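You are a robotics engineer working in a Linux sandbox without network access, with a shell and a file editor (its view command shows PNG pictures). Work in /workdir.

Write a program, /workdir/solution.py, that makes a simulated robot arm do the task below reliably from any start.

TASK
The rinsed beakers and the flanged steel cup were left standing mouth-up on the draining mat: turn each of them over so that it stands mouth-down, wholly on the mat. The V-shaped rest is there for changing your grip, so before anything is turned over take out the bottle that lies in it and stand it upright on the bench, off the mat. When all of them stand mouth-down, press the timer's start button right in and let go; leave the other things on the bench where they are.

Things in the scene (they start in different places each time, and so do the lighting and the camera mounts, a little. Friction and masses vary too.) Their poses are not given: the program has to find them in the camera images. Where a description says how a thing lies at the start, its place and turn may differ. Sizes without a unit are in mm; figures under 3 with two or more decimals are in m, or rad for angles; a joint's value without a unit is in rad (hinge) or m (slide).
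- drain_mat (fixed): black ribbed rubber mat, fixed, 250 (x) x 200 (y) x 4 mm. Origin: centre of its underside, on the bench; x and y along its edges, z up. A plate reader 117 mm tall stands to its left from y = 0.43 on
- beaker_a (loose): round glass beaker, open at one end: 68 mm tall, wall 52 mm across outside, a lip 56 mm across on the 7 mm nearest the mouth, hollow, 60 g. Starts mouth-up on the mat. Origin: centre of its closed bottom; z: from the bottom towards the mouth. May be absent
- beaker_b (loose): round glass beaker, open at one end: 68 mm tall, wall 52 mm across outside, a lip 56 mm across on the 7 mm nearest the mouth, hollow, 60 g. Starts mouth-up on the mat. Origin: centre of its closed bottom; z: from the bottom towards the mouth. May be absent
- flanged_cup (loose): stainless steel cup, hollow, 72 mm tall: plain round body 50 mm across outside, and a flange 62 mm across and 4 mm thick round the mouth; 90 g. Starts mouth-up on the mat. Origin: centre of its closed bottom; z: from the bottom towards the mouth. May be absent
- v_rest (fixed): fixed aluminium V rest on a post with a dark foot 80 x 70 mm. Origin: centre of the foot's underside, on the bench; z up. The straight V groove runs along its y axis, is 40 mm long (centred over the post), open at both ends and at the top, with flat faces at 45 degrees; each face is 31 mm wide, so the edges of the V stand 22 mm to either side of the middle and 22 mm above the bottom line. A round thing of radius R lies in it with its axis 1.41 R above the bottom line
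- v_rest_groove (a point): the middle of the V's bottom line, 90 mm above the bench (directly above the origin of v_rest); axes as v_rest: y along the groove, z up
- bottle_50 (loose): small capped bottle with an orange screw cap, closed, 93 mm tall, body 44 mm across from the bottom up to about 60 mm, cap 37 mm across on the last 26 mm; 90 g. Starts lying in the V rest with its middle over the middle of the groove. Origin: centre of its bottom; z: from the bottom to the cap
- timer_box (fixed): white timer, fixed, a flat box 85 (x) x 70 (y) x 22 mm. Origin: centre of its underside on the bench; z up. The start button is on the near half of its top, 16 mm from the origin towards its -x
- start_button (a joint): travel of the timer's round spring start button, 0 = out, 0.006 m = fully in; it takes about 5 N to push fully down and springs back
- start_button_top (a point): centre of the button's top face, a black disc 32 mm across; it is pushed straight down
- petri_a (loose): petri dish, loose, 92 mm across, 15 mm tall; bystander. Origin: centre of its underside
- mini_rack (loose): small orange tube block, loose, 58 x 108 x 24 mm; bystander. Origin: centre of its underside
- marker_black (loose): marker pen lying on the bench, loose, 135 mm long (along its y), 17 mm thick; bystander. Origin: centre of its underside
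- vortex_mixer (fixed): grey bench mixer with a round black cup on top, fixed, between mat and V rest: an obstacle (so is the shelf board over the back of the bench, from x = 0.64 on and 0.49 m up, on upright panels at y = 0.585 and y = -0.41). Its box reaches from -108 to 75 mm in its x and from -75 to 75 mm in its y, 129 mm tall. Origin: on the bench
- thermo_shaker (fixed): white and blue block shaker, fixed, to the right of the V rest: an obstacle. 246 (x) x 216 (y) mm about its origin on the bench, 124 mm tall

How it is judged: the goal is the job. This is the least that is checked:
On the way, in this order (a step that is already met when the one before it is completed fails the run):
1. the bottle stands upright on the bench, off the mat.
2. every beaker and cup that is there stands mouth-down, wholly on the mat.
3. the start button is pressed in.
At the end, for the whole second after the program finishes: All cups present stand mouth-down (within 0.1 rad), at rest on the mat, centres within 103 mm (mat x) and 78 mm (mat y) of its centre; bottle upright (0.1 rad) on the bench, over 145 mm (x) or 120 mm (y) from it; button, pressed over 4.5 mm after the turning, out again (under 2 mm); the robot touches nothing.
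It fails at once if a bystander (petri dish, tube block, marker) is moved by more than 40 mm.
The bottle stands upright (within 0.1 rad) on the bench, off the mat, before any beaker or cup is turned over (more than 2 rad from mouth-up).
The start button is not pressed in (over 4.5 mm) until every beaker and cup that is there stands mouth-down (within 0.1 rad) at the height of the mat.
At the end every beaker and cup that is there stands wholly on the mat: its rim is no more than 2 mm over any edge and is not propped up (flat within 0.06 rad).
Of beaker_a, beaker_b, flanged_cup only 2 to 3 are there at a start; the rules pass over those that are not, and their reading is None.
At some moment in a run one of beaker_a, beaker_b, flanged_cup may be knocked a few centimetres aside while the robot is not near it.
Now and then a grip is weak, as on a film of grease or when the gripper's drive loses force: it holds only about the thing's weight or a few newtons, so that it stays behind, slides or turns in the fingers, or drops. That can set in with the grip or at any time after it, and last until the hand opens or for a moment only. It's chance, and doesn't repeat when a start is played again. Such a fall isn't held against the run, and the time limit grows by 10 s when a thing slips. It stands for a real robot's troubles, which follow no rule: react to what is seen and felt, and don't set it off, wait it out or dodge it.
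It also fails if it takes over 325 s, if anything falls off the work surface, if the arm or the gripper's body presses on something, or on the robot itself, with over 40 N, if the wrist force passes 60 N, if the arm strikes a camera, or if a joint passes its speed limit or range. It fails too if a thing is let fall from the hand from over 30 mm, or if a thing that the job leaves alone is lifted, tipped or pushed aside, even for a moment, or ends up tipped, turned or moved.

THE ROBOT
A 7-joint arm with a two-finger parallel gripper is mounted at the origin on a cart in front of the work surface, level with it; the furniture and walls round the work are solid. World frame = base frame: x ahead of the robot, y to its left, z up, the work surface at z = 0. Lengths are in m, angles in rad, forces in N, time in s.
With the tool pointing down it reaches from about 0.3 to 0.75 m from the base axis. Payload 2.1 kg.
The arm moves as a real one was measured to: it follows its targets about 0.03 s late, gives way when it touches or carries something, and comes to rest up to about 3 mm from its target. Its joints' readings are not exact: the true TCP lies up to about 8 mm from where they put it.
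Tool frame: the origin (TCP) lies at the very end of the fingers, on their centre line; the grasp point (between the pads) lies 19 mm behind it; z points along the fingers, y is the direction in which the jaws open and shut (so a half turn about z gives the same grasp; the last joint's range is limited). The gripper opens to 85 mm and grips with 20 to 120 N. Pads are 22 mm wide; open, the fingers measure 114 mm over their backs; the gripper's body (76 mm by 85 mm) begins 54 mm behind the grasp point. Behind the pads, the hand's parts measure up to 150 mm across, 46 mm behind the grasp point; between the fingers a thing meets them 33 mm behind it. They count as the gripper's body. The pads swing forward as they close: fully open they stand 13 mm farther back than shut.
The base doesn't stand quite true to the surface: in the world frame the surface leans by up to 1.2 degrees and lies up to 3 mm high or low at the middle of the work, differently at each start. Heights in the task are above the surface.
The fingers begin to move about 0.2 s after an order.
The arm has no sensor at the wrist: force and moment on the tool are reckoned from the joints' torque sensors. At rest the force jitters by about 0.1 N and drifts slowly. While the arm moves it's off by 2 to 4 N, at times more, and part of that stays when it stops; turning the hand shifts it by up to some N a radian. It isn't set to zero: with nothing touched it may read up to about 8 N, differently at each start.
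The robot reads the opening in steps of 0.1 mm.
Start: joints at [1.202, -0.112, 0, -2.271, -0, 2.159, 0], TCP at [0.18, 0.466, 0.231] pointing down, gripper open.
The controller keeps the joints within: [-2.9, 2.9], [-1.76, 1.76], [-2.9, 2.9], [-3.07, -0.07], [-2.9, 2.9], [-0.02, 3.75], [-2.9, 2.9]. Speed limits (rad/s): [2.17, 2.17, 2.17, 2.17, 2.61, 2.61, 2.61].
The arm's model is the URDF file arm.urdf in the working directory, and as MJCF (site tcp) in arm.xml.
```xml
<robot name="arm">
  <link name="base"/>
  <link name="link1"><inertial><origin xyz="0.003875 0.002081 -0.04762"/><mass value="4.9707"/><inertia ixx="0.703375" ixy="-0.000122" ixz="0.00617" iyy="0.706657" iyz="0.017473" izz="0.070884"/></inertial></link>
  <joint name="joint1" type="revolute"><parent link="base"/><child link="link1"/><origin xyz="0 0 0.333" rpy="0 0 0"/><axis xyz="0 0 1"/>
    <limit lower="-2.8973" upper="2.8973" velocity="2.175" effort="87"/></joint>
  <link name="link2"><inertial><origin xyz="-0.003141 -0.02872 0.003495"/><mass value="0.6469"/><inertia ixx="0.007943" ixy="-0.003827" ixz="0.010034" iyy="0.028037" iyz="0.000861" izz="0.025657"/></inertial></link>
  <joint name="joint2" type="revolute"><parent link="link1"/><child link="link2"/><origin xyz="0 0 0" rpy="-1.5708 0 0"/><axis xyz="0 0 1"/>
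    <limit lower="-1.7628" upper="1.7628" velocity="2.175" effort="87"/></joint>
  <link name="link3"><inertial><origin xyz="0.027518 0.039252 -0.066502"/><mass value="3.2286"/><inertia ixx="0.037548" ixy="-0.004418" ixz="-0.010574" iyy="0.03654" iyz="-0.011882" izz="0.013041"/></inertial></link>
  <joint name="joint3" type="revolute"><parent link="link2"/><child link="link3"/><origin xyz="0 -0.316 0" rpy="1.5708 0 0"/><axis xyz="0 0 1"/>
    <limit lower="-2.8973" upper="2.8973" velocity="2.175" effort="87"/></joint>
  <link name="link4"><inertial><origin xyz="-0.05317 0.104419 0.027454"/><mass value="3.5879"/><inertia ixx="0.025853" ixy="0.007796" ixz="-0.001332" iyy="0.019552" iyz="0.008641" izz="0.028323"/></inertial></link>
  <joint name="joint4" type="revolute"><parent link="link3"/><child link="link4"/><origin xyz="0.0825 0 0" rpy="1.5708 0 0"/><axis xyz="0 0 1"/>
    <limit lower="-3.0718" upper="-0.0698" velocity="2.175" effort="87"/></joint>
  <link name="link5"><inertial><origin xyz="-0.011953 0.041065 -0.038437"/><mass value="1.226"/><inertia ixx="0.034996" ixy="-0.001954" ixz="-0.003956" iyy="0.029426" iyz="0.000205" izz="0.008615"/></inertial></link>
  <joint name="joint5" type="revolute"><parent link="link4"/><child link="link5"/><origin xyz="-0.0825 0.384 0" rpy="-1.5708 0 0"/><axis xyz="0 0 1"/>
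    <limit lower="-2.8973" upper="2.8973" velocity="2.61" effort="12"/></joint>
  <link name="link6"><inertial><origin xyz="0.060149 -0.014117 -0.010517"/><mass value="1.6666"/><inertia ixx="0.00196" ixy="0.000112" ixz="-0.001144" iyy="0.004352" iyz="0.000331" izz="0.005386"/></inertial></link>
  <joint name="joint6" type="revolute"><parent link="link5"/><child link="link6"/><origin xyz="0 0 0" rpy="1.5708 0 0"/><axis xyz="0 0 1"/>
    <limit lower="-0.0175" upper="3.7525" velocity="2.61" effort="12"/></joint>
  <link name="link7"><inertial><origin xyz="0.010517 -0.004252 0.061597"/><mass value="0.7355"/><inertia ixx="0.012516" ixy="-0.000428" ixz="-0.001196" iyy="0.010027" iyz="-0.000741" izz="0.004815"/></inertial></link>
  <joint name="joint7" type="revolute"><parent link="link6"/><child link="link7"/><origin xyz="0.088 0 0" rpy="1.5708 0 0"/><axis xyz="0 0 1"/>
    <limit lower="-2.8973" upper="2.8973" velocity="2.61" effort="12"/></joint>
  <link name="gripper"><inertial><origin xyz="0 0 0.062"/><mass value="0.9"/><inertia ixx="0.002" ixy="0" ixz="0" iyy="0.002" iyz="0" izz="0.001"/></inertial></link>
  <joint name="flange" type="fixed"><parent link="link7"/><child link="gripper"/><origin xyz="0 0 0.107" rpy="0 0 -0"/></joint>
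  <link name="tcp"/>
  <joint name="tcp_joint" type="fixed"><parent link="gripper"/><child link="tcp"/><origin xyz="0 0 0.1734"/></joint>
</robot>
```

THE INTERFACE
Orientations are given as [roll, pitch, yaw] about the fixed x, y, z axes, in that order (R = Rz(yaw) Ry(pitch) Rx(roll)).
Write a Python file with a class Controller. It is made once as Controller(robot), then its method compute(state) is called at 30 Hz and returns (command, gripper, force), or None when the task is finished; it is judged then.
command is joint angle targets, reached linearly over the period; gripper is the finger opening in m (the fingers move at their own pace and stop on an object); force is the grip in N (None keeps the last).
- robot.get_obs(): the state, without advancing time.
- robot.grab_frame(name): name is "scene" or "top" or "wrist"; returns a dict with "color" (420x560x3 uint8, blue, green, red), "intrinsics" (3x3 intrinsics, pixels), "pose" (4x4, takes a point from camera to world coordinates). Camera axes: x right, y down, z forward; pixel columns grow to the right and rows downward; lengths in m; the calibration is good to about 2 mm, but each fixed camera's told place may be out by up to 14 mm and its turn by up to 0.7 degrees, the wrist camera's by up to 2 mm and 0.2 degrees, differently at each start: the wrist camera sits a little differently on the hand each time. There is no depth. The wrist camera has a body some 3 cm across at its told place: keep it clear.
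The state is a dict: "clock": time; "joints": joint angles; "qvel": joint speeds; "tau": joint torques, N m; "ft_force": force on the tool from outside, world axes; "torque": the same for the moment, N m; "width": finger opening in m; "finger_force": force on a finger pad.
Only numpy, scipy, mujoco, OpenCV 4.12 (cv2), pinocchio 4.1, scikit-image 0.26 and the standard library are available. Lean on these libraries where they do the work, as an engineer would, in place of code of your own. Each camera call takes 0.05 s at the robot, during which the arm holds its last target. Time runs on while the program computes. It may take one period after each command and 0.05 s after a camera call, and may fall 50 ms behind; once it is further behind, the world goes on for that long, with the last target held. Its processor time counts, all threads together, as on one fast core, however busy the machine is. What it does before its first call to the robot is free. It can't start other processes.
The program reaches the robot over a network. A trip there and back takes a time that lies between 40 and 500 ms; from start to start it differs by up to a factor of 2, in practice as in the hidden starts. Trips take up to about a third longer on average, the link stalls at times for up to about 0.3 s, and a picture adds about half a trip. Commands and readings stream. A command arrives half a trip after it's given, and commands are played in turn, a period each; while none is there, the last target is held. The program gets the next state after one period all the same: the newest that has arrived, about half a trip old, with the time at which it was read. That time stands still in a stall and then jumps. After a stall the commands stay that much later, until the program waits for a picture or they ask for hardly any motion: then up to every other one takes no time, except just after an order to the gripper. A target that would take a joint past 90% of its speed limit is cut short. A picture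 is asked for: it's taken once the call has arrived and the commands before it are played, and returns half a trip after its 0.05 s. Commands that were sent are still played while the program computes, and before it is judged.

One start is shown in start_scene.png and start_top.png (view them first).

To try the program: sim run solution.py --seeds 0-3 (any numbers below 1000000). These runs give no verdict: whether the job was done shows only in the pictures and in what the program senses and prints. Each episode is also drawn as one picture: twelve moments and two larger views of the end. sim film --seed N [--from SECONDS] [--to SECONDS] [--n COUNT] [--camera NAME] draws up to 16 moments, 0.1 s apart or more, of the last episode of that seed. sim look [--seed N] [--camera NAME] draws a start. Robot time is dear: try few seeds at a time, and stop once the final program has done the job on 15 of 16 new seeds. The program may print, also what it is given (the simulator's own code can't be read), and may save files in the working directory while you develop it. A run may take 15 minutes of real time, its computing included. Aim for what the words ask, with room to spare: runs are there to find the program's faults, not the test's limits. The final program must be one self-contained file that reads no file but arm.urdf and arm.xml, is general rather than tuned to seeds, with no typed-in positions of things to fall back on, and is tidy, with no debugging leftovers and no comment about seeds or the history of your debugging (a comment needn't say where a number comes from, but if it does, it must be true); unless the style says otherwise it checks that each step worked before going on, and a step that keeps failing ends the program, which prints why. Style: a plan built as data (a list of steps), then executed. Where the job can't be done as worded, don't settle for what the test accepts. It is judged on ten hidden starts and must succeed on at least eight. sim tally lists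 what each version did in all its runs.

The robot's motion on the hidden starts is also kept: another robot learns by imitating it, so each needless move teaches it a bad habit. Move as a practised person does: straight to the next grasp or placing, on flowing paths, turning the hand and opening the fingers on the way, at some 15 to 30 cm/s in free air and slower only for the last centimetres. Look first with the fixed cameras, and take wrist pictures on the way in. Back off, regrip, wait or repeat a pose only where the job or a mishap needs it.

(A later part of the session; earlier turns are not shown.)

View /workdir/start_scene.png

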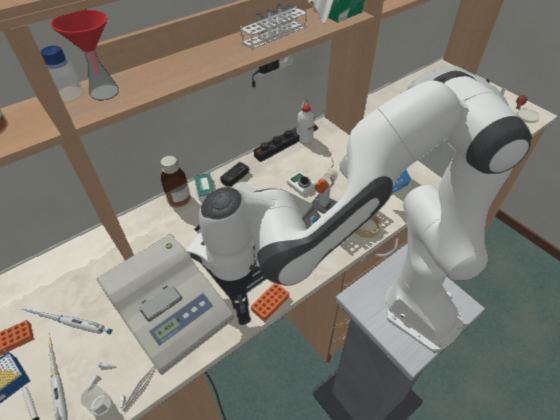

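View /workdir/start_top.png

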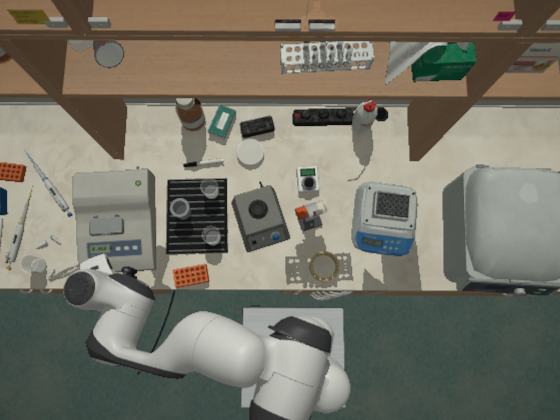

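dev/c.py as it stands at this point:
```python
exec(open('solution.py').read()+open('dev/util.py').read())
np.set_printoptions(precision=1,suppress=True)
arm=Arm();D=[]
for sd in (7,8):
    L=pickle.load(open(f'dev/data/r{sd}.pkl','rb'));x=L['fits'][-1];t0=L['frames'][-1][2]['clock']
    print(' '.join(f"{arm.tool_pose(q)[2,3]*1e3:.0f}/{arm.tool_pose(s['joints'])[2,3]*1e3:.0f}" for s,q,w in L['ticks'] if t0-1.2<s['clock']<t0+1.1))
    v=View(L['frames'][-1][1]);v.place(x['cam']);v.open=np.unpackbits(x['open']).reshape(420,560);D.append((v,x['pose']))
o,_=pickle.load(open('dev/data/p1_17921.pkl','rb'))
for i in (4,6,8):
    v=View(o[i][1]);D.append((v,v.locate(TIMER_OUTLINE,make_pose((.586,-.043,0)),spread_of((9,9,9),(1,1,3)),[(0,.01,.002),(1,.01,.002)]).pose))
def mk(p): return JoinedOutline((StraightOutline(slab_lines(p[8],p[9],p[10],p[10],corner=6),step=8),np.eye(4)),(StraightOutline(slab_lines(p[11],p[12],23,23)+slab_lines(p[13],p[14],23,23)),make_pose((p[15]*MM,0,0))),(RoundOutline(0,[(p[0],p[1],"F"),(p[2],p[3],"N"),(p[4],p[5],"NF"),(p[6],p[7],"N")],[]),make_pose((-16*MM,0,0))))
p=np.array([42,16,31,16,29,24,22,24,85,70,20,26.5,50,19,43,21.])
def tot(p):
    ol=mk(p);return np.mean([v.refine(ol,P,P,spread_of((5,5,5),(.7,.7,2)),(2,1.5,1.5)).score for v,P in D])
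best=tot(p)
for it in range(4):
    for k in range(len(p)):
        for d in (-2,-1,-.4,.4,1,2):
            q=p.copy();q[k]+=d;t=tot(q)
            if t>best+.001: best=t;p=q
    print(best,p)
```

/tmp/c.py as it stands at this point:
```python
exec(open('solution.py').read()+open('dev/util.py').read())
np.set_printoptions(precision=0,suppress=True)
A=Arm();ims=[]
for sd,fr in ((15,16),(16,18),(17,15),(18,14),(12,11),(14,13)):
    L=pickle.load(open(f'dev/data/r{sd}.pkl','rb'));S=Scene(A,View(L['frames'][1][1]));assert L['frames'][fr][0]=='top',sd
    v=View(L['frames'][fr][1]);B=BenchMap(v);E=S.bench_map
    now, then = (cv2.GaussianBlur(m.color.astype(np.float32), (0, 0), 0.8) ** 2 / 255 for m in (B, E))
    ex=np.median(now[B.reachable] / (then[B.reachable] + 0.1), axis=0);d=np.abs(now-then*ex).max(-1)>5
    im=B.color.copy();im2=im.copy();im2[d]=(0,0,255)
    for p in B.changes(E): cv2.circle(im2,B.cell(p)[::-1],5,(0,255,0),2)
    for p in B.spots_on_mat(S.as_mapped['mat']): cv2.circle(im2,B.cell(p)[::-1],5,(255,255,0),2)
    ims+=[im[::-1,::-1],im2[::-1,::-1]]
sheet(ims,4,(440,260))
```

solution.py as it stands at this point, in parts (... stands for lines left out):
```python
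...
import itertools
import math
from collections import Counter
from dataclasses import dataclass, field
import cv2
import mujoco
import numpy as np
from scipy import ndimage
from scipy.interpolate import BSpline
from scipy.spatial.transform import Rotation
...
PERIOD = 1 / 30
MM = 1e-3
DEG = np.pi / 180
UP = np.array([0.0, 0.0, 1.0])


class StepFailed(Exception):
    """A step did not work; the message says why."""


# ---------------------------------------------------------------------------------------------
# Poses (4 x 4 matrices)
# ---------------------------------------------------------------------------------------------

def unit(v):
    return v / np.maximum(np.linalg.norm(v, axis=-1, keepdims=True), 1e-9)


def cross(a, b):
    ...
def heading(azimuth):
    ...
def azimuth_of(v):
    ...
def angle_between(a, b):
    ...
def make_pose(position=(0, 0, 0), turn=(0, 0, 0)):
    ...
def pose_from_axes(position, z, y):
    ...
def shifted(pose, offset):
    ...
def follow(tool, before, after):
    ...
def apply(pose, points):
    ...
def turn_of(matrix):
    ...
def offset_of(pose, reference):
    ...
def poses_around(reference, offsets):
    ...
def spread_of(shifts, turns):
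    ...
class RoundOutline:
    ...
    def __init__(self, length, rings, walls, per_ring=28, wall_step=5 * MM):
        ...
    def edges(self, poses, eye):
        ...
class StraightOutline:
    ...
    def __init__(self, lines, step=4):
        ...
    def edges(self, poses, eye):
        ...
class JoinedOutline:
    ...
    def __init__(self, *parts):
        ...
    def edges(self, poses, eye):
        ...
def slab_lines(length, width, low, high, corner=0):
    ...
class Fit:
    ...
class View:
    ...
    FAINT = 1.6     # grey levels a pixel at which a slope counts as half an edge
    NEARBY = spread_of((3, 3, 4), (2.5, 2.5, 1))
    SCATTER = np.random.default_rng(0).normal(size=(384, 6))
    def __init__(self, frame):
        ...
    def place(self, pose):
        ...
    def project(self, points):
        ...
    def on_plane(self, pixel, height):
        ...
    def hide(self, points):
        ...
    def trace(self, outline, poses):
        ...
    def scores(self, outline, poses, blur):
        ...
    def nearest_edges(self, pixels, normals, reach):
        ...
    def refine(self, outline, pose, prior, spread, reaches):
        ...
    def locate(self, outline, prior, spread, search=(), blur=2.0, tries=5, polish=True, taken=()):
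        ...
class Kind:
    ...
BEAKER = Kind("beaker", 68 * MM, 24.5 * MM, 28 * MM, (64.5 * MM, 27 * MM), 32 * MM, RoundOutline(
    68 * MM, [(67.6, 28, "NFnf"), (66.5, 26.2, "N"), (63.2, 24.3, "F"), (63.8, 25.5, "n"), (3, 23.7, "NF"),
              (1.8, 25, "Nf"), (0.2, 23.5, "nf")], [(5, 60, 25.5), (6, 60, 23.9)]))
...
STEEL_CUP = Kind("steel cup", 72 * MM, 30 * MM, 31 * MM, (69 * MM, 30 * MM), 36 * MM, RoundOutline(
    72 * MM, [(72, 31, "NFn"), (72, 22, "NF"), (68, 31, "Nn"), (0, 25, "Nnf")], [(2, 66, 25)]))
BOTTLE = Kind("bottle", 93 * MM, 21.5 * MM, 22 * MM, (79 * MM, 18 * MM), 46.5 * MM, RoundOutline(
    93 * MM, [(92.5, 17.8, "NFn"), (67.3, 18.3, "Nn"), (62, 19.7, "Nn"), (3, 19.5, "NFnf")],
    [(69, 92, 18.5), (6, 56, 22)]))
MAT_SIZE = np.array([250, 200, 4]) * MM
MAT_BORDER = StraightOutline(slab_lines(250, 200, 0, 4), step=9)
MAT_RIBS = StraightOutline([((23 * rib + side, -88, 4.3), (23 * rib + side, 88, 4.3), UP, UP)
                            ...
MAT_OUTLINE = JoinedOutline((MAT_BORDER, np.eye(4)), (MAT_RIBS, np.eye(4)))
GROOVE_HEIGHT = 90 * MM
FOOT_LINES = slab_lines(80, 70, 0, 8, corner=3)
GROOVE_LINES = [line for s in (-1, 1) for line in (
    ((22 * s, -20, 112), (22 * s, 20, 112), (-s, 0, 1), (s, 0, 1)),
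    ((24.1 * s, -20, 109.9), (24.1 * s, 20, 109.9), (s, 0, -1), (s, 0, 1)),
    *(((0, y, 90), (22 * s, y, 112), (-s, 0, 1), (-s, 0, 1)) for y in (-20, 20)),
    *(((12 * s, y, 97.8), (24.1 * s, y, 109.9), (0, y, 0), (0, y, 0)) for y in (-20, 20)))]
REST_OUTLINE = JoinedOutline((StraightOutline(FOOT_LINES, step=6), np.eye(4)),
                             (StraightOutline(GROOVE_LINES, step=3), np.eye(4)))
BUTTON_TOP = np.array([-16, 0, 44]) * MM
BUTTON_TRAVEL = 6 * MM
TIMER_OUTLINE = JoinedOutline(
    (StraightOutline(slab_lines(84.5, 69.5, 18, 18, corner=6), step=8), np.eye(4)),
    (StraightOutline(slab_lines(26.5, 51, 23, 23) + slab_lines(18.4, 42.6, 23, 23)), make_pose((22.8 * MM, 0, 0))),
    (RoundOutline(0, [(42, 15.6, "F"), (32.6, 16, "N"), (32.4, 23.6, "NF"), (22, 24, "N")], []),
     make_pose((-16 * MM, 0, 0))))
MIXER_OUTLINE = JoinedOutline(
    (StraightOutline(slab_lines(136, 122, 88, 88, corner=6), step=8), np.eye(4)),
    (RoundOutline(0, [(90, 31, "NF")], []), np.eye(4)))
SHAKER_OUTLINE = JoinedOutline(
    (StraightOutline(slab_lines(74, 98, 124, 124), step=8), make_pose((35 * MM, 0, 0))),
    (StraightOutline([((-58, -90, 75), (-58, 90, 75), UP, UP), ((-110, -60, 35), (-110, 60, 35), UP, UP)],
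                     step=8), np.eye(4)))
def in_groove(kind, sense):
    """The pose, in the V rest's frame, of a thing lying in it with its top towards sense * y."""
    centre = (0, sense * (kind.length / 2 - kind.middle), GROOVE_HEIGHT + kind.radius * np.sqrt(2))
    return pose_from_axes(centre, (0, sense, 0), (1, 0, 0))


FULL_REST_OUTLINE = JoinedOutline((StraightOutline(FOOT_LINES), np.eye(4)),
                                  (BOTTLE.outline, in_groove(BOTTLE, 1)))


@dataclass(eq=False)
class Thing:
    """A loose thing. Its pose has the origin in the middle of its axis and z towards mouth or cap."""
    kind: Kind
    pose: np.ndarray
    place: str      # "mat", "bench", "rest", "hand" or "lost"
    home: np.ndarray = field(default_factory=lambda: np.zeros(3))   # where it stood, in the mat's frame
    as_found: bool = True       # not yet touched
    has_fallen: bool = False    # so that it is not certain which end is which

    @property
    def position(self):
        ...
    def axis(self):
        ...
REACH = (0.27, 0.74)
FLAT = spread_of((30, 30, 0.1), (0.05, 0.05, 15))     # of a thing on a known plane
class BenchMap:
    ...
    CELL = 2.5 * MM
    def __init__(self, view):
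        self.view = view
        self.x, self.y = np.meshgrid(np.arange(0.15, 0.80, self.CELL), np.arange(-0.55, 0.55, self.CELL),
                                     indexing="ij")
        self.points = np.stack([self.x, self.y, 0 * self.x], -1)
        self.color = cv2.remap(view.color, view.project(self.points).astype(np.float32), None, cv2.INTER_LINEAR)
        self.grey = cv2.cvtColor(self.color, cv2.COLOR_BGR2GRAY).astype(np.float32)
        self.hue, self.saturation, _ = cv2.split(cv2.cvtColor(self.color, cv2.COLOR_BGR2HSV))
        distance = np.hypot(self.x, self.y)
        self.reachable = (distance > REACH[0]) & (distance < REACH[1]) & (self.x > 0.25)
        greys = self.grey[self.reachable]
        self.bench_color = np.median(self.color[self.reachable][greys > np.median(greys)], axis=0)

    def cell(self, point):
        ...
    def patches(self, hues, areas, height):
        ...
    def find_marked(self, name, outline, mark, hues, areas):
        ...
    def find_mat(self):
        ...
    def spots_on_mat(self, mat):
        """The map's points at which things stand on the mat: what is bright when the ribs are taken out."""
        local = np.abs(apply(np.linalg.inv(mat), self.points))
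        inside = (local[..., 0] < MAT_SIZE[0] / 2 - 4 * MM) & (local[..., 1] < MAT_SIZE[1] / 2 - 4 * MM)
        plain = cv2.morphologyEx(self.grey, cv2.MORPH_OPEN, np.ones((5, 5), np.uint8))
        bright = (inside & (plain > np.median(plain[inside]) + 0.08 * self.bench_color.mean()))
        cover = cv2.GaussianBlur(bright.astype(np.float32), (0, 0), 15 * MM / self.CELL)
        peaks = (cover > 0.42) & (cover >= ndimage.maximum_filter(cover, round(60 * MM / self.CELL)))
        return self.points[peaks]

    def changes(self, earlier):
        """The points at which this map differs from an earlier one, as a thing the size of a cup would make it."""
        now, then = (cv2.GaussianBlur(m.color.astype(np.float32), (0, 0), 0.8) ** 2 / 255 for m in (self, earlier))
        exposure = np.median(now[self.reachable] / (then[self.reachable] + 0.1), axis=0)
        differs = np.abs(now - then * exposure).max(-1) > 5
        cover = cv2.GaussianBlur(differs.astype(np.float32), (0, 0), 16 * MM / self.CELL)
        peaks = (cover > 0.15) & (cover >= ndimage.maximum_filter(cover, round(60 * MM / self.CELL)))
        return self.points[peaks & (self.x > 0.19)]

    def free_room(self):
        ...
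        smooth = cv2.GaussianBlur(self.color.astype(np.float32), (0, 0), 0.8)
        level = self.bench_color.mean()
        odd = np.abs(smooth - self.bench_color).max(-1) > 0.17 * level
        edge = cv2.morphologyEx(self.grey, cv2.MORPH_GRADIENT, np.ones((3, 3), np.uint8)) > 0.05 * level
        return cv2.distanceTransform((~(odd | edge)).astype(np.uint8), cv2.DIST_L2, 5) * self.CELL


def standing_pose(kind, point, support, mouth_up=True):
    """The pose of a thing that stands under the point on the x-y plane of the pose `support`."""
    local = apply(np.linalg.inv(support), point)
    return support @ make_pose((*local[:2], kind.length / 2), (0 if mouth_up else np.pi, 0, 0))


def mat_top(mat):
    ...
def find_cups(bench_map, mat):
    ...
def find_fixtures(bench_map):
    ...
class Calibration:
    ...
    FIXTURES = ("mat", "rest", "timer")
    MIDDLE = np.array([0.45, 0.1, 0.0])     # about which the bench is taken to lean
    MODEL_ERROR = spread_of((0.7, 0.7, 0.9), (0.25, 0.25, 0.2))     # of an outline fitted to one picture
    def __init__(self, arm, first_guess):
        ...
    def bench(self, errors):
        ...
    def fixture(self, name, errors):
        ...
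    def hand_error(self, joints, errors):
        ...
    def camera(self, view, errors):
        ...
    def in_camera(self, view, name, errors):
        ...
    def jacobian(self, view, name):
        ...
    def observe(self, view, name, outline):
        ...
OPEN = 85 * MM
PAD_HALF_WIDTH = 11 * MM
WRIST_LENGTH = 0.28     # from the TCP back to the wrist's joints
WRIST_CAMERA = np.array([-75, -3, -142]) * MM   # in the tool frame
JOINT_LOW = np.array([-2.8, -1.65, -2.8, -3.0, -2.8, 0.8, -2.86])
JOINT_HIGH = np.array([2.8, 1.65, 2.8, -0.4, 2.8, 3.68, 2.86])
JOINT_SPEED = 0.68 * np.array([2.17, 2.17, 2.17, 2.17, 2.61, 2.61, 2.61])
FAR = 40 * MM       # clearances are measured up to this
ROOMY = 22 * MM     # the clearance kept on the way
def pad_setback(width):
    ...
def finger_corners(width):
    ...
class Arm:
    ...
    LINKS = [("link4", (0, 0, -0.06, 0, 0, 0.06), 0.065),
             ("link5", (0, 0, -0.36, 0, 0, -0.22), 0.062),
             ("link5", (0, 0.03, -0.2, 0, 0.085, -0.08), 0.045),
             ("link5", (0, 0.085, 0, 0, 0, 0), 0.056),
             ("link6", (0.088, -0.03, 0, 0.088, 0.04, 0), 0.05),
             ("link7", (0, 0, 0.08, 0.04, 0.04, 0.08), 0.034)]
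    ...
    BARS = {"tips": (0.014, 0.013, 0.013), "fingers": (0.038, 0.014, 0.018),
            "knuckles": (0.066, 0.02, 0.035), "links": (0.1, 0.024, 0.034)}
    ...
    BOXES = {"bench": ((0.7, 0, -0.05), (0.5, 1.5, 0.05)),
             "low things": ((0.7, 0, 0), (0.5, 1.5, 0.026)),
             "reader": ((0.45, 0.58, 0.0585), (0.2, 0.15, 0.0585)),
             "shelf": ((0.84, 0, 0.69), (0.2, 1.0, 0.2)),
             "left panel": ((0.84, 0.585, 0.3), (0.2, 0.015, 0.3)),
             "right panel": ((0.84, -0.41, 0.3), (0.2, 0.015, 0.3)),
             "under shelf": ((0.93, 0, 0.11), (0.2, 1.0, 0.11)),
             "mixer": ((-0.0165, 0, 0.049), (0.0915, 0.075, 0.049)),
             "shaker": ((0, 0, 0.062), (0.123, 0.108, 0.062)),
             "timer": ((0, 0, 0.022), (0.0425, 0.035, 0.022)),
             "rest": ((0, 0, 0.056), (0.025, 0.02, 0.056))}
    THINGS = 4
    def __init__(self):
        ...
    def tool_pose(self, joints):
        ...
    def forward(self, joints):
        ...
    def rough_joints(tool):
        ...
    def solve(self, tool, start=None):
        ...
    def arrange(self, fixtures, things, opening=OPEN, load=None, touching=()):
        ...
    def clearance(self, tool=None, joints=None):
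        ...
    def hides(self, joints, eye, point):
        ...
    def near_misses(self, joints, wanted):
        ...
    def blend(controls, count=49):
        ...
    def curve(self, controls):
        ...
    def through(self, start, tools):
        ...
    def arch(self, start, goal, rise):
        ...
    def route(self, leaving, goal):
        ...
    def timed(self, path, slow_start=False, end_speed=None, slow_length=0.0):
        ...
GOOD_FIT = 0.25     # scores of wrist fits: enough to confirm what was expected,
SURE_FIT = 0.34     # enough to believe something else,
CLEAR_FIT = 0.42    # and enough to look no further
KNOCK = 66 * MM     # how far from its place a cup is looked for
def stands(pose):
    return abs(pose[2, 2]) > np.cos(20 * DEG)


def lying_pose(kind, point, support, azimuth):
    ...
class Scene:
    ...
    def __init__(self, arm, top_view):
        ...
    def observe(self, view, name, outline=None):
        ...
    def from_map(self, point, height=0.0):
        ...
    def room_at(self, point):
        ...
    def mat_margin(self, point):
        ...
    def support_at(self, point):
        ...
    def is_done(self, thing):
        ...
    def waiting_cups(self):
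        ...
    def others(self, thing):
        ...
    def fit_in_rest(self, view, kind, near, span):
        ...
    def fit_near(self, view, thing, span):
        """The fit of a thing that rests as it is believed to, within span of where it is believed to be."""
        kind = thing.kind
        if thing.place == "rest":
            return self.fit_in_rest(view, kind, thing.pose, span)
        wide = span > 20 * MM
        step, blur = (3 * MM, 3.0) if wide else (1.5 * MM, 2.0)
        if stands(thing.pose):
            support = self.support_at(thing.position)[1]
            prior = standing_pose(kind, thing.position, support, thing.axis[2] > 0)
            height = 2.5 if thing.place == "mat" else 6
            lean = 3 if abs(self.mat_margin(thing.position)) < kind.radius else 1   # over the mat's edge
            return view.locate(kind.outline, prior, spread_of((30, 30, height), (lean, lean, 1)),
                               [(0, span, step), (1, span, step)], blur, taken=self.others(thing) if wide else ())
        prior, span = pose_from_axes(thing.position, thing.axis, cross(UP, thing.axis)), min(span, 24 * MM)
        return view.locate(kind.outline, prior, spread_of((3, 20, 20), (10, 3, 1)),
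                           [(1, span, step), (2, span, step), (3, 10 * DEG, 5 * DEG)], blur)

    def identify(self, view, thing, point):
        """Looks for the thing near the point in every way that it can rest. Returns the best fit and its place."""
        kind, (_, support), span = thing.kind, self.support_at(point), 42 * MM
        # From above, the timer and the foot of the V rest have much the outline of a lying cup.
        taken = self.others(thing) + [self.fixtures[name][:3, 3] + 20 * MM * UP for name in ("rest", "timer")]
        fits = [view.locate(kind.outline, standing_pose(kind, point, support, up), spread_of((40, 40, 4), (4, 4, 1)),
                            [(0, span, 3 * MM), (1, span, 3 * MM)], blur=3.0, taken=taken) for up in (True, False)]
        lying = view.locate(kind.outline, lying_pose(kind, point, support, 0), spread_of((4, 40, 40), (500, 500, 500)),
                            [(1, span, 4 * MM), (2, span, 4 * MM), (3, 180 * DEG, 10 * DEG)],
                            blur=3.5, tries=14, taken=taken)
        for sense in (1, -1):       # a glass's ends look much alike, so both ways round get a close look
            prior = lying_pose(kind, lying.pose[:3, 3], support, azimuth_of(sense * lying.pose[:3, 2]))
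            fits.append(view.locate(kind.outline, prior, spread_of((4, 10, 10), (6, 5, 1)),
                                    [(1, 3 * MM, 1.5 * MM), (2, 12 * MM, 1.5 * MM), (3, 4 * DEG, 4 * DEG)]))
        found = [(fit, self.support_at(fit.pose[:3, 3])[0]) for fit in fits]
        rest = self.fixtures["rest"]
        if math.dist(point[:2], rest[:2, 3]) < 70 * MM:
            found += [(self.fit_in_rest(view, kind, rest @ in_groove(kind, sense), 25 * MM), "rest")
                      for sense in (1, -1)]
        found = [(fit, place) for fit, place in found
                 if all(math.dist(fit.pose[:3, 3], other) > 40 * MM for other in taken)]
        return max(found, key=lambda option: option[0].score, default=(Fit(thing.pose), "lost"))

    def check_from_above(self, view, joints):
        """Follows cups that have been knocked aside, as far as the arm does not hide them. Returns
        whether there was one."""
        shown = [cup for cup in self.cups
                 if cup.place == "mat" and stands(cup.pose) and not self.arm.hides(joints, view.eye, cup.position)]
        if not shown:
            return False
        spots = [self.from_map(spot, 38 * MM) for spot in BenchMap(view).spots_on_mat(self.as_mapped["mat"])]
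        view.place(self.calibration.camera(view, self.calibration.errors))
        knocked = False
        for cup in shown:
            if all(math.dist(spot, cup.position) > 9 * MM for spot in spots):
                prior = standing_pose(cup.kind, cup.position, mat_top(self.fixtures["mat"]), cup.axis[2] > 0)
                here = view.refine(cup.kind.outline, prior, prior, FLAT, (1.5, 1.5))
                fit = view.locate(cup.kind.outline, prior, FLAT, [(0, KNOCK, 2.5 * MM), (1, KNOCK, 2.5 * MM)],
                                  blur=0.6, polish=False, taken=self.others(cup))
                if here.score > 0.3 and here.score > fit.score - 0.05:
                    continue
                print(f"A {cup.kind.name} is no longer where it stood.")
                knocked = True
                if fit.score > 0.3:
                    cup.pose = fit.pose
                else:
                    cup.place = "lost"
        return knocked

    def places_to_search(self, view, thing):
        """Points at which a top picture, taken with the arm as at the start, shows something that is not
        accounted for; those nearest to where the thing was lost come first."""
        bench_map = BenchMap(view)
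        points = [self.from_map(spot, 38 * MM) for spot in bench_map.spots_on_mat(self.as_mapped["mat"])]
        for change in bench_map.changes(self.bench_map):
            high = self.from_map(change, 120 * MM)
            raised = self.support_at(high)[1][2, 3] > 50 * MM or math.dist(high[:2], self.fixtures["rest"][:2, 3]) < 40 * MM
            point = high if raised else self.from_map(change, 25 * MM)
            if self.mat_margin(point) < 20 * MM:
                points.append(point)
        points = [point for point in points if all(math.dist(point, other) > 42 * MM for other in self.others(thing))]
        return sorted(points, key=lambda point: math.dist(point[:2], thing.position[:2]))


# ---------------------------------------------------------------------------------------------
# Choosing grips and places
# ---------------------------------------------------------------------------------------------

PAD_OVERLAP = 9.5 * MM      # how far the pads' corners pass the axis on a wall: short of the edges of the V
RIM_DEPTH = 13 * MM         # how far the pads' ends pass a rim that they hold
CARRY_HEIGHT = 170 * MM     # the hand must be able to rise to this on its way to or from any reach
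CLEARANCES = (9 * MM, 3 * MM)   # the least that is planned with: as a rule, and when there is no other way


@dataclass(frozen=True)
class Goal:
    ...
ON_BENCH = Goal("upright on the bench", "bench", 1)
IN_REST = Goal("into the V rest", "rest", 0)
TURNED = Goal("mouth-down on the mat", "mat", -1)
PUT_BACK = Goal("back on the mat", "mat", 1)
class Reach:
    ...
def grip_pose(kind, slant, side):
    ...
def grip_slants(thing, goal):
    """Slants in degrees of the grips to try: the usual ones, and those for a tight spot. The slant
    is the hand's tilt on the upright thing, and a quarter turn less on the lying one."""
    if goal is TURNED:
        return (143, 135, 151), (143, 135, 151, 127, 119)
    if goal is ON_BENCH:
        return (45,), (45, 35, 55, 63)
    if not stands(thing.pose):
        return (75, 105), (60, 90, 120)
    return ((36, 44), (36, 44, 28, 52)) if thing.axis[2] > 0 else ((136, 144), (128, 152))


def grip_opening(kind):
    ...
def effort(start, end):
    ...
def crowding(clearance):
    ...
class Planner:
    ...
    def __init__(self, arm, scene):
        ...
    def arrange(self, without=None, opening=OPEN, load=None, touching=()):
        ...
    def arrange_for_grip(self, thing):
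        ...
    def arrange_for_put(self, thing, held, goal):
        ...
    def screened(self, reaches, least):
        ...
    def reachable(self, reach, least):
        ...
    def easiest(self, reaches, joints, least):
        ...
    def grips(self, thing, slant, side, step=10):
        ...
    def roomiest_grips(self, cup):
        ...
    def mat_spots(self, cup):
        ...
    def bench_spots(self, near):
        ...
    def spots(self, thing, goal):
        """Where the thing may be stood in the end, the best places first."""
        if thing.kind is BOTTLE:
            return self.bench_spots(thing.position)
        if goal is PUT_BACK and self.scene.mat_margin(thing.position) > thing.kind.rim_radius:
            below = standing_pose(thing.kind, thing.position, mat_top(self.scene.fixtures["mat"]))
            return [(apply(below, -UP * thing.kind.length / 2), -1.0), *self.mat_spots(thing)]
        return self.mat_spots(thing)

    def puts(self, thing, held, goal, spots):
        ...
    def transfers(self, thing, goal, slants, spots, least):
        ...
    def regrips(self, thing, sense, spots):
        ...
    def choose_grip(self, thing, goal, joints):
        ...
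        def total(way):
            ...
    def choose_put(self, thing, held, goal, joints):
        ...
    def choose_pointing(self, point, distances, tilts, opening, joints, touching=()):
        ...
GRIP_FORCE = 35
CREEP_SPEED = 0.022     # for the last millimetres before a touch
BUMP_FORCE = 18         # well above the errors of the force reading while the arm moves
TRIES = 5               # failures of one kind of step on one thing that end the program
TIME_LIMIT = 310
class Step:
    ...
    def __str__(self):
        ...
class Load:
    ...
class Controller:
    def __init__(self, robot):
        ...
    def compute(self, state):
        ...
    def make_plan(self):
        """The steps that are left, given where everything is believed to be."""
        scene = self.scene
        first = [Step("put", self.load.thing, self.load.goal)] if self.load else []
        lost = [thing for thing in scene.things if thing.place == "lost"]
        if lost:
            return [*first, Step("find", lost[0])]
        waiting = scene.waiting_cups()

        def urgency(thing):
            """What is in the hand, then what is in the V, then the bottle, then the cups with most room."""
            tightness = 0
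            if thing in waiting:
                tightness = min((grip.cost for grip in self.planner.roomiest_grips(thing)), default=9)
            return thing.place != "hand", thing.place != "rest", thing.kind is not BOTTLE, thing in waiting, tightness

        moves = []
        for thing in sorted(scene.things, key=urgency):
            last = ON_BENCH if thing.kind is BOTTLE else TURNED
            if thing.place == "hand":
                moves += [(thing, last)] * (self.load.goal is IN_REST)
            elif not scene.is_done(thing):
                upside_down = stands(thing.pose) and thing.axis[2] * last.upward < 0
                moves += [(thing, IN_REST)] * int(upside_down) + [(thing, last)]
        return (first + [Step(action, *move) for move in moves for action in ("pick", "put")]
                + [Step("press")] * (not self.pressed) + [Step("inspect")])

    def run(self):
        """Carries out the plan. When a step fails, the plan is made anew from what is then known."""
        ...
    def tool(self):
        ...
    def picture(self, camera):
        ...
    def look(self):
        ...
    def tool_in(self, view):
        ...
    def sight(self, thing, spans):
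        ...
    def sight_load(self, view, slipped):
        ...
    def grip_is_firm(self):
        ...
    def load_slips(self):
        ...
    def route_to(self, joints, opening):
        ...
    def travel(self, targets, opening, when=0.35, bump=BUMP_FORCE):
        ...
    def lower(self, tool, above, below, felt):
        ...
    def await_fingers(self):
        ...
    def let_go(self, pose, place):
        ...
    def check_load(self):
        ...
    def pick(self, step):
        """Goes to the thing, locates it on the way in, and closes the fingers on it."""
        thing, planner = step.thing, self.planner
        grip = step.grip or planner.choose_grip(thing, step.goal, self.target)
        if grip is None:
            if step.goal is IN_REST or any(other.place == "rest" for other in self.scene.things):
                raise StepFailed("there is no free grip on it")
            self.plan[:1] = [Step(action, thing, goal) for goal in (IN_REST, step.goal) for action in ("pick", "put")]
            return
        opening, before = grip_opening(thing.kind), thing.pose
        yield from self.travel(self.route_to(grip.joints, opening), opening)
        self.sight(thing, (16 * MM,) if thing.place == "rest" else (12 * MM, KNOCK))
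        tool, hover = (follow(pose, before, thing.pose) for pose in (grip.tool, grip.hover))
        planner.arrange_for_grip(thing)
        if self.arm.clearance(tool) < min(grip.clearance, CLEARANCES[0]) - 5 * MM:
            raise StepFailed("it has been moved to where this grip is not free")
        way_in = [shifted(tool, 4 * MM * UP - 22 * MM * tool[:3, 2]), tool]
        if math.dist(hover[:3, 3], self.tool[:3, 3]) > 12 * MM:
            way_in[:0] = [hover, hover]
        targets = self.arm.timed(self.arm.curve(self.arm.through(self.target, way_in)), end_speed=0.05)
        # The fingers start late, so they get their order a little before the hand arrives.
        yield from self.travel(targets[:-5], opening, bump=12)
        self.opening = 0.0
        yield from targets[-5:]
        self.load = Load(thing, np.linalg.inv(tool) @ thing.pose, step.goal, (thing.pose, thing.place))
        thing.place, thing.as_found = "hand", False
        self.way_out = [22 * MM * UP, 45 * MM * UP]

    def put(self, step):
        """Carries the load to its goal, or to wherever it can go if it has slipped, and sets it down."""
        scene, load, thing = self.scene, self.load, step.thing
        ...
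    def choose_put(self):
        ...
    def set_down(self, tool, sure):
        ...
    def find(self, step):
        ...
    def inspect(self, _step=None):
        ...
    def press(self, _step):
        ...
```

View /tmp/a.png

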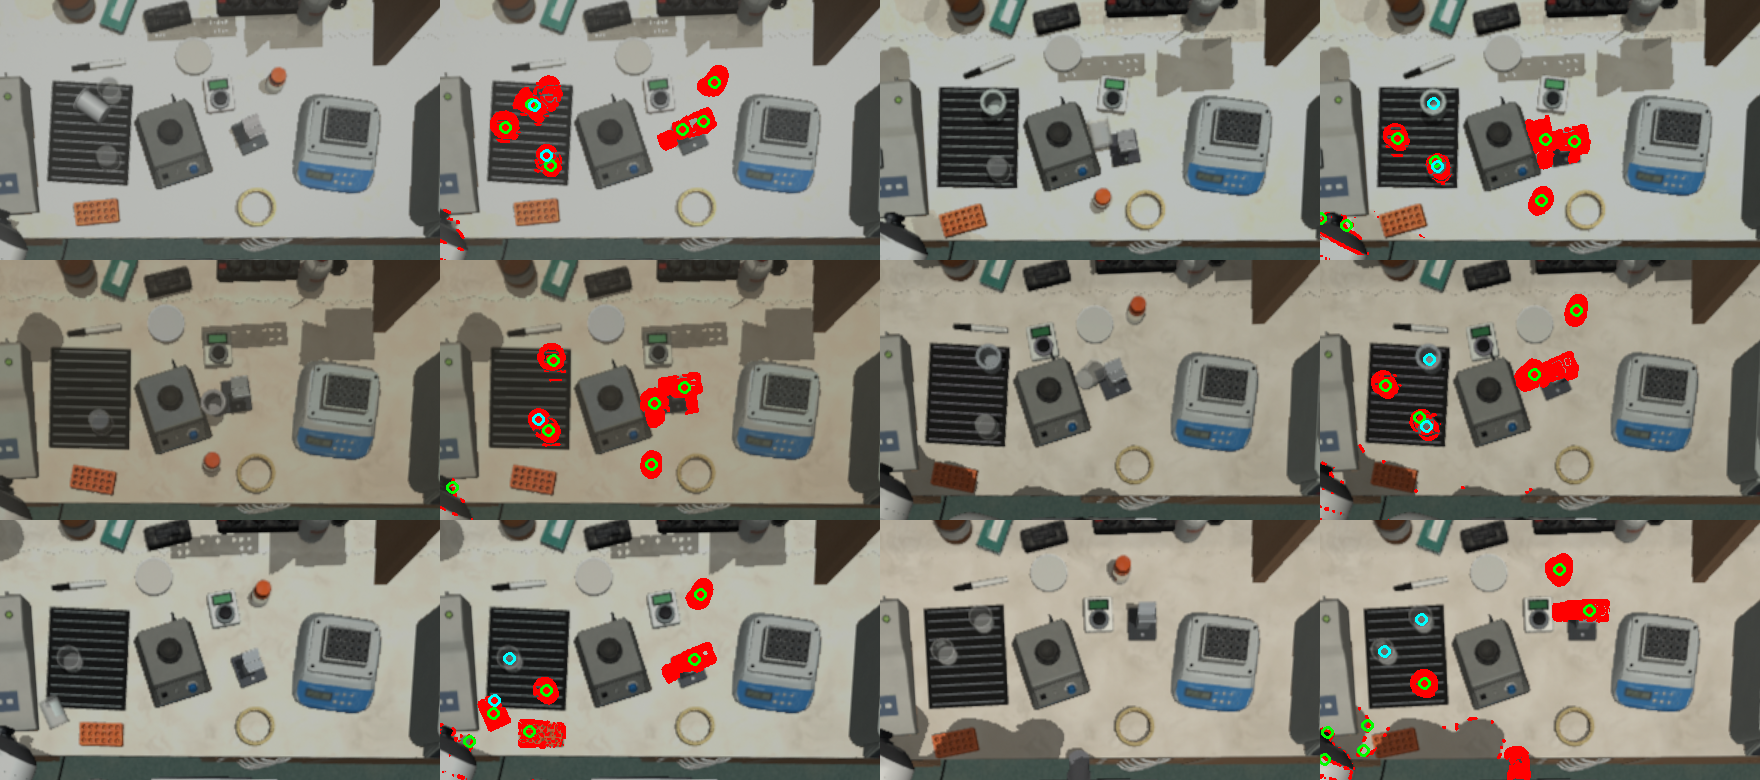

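```bash
cd /workdir && python3 - <<'P'
p='dev/p3_things.py';s=open(p).read()
s=s.replace('''        self.color = cv2.remap(view.color, view.project(self.points).astype(np.float32), None, cv2.INTER_LINEAR)
''','''        pixels = view.project(self.points).astype(np.float32)
        self.color = cv2.remap(view.color, pixels, None, cv2.INTER_LINEAR)
        self.open = cv2.remap(view.open, pixels, None, cv2.INTER_NEAREST) > 0
''')
s=s.replace("bright = (inside & (plain > np.median(plain[inside]) + 0.08 * self.bench_color.mean()))","bright = inside & self.open & (plain > np.median(plain[inside]) + 0.08 * self.bench_color.mean())")
i=s.index("    def changes(");j=s.index("def standing_pose(")
s=s[:i]+'''    def bare(self):
        """Which cells look like bare bench."""
        smooth = cv2.GaussianBlur(self.color.astype(np.float32), (0, 0), 0.8)
        level = self.bench_color.mean()
        odd = np.abs(smooth - self.bench_color).max(-1) > 0.17 * level
        edge = cv2.morphologyEx(self.grey, cv2.MORPH_GRADIENT, np.ones((3, 3), np.uint8)) > 0.05 * level
        return ~(odd | edge)

    def free_room(self):
        """For each cell, the distance to anything that does not look like bare bench."""
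        return cv2.distanceTransform(self.bare().astype(np.uint8), cv2.DIST_L2, 5) * self.CELL

    def arrivals(self, earlier):
        """The points at which something the size of a cup has turned up since the earlier map."""
        now, then = (cv2.GaussianBlur(m.color.astype(np.float32), (0, 0), 0.8) ** 2 / 255 for m in (self, earlier))
        exposure = np.median(now[self.reachable] / (then[self.reachable] + 0.1), axis=0)
        new = (np.abs(now - then * exposure).max(-1) > 5) & self.open & (earlier.bare() | ~self.bare())
        cover = cv2.GaussianBlur(new.astype(np.float32), (0, 0), 16 * MM / self.CELL)
        peaks = (cover > 0.3) & (cover >= ndimage.maximum_filter(cover, round(60 * MM / self.CELL)))
        return self.points[peaks & (self.x > 0.21)]


'''+s[j:]
s=s.replace('''which end is which
''','''which end is which
    hemmed_in: bool = False     # no grip was free that would bring it to its goal
''')
open(p,'w').write(s)

p='dev/p5_plan.py';s=open(p).read()
i=s.index("    def places_to_search(");j=s.index("# ---------------------------------------------------------------------------------------------\n# Choosing")
s=s[:i]+'''    def places_to_search(self, view, thing):
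        """Points at which a top picture, taken with the arm as at the start, shows something that is not
        accounted for, and the V if it is free; those nearest to where the thing was lost come first."""
        rest = self.fixtures["rest"]
        view.place(self.calibration.camera(view, self.calibration.errors))
        known = [(other.kind.outline, other.pose) for other in self.things if other.place != "lost"]
        for outline, pose in [(REST_OUTLINE, rest), *known]:
            view.hide(view.trace(outline, pose[None])[0][0])
        view.place(view.told_pose)
        bench_map = BenchMap(view)
        points = [self.from_map(spot, 32 * MM) for spot in bench_map.spots_on_mat(self.as_mapped["mat"])]
        for arrival in bench_map.arrivals(self.bench_map):
            high, low = (self.from_map(arrival, height) for height in (120 * MM, 32 * MM))
            if self.mat_margin(low) < 10 * MM:
                points.append(high if self.support_at(high)[1][2, 3] > 50 * MM else low)
        if all(other.place != "rest" for other in self.things):
            points.append(apply(rest, 120 * MM * UP))
        return sorted(points, key=lambda point: math.dist(point[:2], thing.position[:2]))


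'''+s[j:]
i=s.index("    def identify(");j=s.index("    def check_from_above(")
s=s[:i]+'''    def identify(self, view, thing, point):
        """Looks for the thing near the point in every way that it can rest. Returns the best fit and its place."""
        kind, rest, span = thing.kind, self.fixtures["rest"], 27 * MM
        if math.dist(point, apply(rest, 120 * MM * UP)) < 50 * MM:
            fits = [self.fit_in_rest(view, kind, rest @ in_groove(kind, sense), span) for sense in (1, -1)]
            return max(fits, key=lambda fit: fit.score), "rest"
        support = self.support_at(point)[1]
        # From above, the timer and the foot of the V rest have much the outline of a lying cup.
        taken = self.others(thing) + [self.fixtures[name][:3, 3] + 15 * MM * UP for name in ("rest", "timer")]
        fits = [view.locate(kind.outline, standing_pose(kind, point, support, up), spread_of((40, 40, 6), (12, 12, 1)),
                            [(0, span, 3 * MM), (1, span, 3 * MM), (3, 14 * DEG, 7 * DEG), (4, 14 * DEG, 7 * DEG)],
                            blur=3.0, tries=10, taken=taken) for up in (True, False)]
        lying = view.locate(kind.outline, lying_pose(kind, point, support, 0), spread_of((4, 40, 40), (500, 500, 500)),
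                            [(1, span, 3 * MM), (2, span, 3 * MM), (3, 180 * DEG, 8 * DEG)],
                            blur=3.0, tries=14, taken=taken)
        for sense in (1, -1):       # a glass's ends look much alike, so both ways round get a close look
            prior = lying_pose(kind, lying.pose[:3, 3], support, azimuth_of(sense * lying.pose[:3, 2]))
            fits.append(view.locate(kind.outline, prior, spread_of((4, 10, 10), (6, 5, 1)),
                                    [(1, 3 * MM, 1.5 * MM), (2, 9 * MM, 1.5 * MM), (3, 4 * DEG, 4 * DEG)]))
        fits = [fit for fit in fits if math.dist(fit.pose[:2, 3], point[:2]) < 1.25 * span
                and all(math.dist(fit.pose[:3, 3], other) > 40 * MM for other in taken)]
        fit = max(fits, key=lambda fit: fit.score, default=Fit(thing.pose))
        return fit, self.support_at(fit.pose[:3, 3])[0]

'''+s[j:]
s=s.replace('''            support = self.support_at(thing.position)[1]
            prior = standing_pose(kind, thing.position, support, thing.axis[2] > 0)
            height = 2.5 if thing.place == "mat" else 6
            lean = 3 if abs(self.mat_margin(thing.position)) < kind.radius else 1   # over the mat's edge
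''','''            prior = standing_pose(kind, thing.position, self.support_at(thing.position)[1], thing.axis[2] > 0)
            if thing.has_fallen:
                prior = thing.pose
            height = 2.5 if thing.place == "mat" else 6
            lean = 3 if thing.has_fallen or abs(self.mat_margin(thing.position)) < kind.radius else 1
''')
s=s.replace("return abs(pose[2, 2]) > np.cos(20 * DEG)","return abs(pose[2, 2]) > np.cos(40 * DEG)")
s=s.replace('''        return (143, 135, 151), (143, 135, 151, 127, 119)
''','''        return (143, 135, 151), (143, 135, 151, 127, 119, *((162, 172) if stands(thing.pose) else ()))
    if goal is PUT_BACK:
        return (20, 30), (8, 20, 30)
''')
s=s.replace("if goal is PUT_BACK and self.scene.mat_margin(thing.position) > thing.kind.rim_radius:","if goal is PUT_BACK and thing.place == \"hand\" and self.scene.mat_margin(thing.position) > thing.kind.rim_radius:")
open(p,'w').write(s)

p='dev/p6_ctl.py';s=open(p).read()
i=s.index("            elif not scene.is_done(thing):");j=s.index("        return (first + [Step(action")
s=s[:i]+'''            elif not scene.is_done(thing):
                goals = [IN_REST, last] if stands(thing.pose) and thing.axis[2] * last.upward < 0 else [last]
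                if thing.hemmed_in and goals == [last]:
                    goals.insert(0, IN_REST)
                elif thing.hemmed_in and thing.kind is not BOTTLE:
                    goals.insert(0, PUT_BACK)
                moves += [(thing, goal) for goal in goals]
'''+s[j:]
i=s.index("            if step.goal is IN_REST or any(other.place");j=s.index("        opening, before = grip_opening")
s=s[:i]+'''            thing.hemmed_in = True
            raise StepFailed("there is no free grip on it")
'''+s[j:]
s=s.replace('''        thing.place, thing.as_found = "hand", False
        self.way_out = [22 * MM * UP, 45 * MM * UP]
''','''        self.way_out = [22 * MM * UP, 45 * MM * UP]
        if thing.has_fallen and thing.place == "bench":     # it may have to come up out of a gap
            self.way_out += [100 * MM * UP, 140 * MM * UP]
        thing.place, thing.as_found, thing.hemmed_in = "hand", False, False
''')
s=s.replace('''            if thing.place == "hand":
                moves += [(thing, last)] * (self.load.goal is IN_REST)
''','''            if thing.place == "hand":
                onward = {IN_REST: [last], PUT_BACK: [IN_REST, last]}
                moves += [(thing, goal) for goal in onward.get(self.load.goal, ())]
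''')
open(p,'w').write(s)
P
cat dev/p[1-6]_*.py > solution.py
cat > /tmp/c.py <<'P'
exec(open('solution.py').read()+open('dev/util.py').read())
np.set_printoptions(precision=0,suppress=True)
A=Arm()
def believed(L,fr,S):
    out={}
    for x in L['fits']:
        if x['frame']<fr and x['name'] in('BEAKER','STEEL_CUP','BOTTLE') and L['frames'][x['frame']][0]=='wrist' and L['frames'][x['frame']][2]['width']>.058 and L['frames'][x['frame']][3].startswith('put') and x['score']>.35 and x['pose'][2,3]<.06:
            out[x['frame']]=(globals()[x['name']],x['pose'])
    return list(out.values())
for sd,fr,kind in ((15,16,STEEL_CUP),(16,18,BEAKER),(17,15,STEEL_CUP),(18,14,BEAKER),(12,11,BEAKER),(14,13,STEEL_CUP)):
    L=pickle.load(open(f'dev/data/r{sd}.pkl','rb'));S=Scene(A,View(L['frames'][1][1]));v=View(L['frames'][fr][1])
    sp=[S.from_map(p,.038) for p in BenchMap(v).spots_on_mat(S.as_mapped['mat'])]
    th=Thing(kind,make_pose((.45,.1,.2)),'lost');S.things=[c for c in S.cups if any(math.dist(c.position,p)<.012 for p in sp)or(sd==15 and c.home[0]>.05)]+[Thing(k,p,'mat') for k,p in believed(L,fr,S)]+[th]
    pts=S.places_to_search(v,th);print(sd,[p*1e3 for p in pts]);P=Planner(A,S)
    for i in range(fr+1,min(fr+3,len(L['frames']))):
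        if L['frames'][i][0]!='wrist': break
        w=View(L['frames'][i][1]);xs=[x for x in L['fits'] if x['frame']==i][0];w.place(xs['cam']);w.open=np.unpackbits(xs['open']).reshape(420,560);w.direction[w.open==0]=0
        for p in pts:
            if np.abs(w.project(p)-(280,200)).max()<170:
                t=time.process_time();f,pl=S.identify(w,th,p);print('   ',i,p*1e3,f'{time.process_time()-t:.1f}s {f.score:.2f}',pl,f.pose[:3,3]*1e3,'tilt %.0f'%(angle_between(f.pose[:3,2],UP)/DEG),end=' ')
                if f.score>.34:
                    th.pose,th.place=f.pose,pl;print({g.name[:4]:P.choose_grip(th,g,L['frames'][i][2]['joints']) is not None for g in ([IN_REST,PUT_BACK] if f.pose[2,2]>.7 else [TURNED,IN_REST])},end='');th.place='lost'
                print()
P
python3 /tmp/c.py
```

```text
15 [array([458., -78., 119.]), array([581., 256.,  33.]), array([532., 325.,  33.]), array([ 570., -112.,   31.])]
    17 [458. -78. 119.] 0.1s 0.24 rest [457. -79. 132.] tilt 90 
    17 [ 570. -112.   31.] 0.6s 0.15 bench [ 539. -117.   35.] tilt 20 
    18 [458. -78. 119.] 0.1s 0.22 rest [453. -69. 132.] tilt 90 
    18 [ 570. -112.   31.] 0.6s 0.18 bench [572. -84.  30.] tilt 92 
16 [array([462.,   6.,  32.]), array([424., -57., 121.]), array([274.,   3.,  33.])]
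    19 [462.   6.  32.] 0.9s 0.46 bench [470.  11.  26.] tilt 90 
Traceback (most recent call last):
  File "/tmp/c.py", line 22, in <module>
    th.pose,th.place=f.pose,pl;print({g.name[:4]:P.choose_grip(th,g,L['frames'][i][2]['joints']) is not None for g in ([IN_REST,PUT_BACK] if f.pose[2,2]>.7 else [TURNED,IN_REST])},end='');th.place='lost'
                                                 ~~~~~~~~~~~~~^^^^^^^^^^^^^^^^^^^^^^^^^^^^^^^^^^
  File "<string>", line 1338, in choose_grip
  File "<string>", line 1288, in spots
  File "<string>", line 1259, in mat_spots
  File "<string>", line 1172, in arrange_for_grip
  File "<string>", line 1169, in arrange
  File "<string>", line 764, in arrange
KeyError: "Invalid name 'thing None'. Valid names: ['bench', 'fingers', 'knuckles', 'left panel', 'links', 'load', 'low things', 'mixer', 'reader', 'rest', 'right panel', 'shaker', 'shelf', 'thing 0', 'thing 1', 'thing 2', 'thing 3', 'timer', 'tips', 'under shelf']"
```

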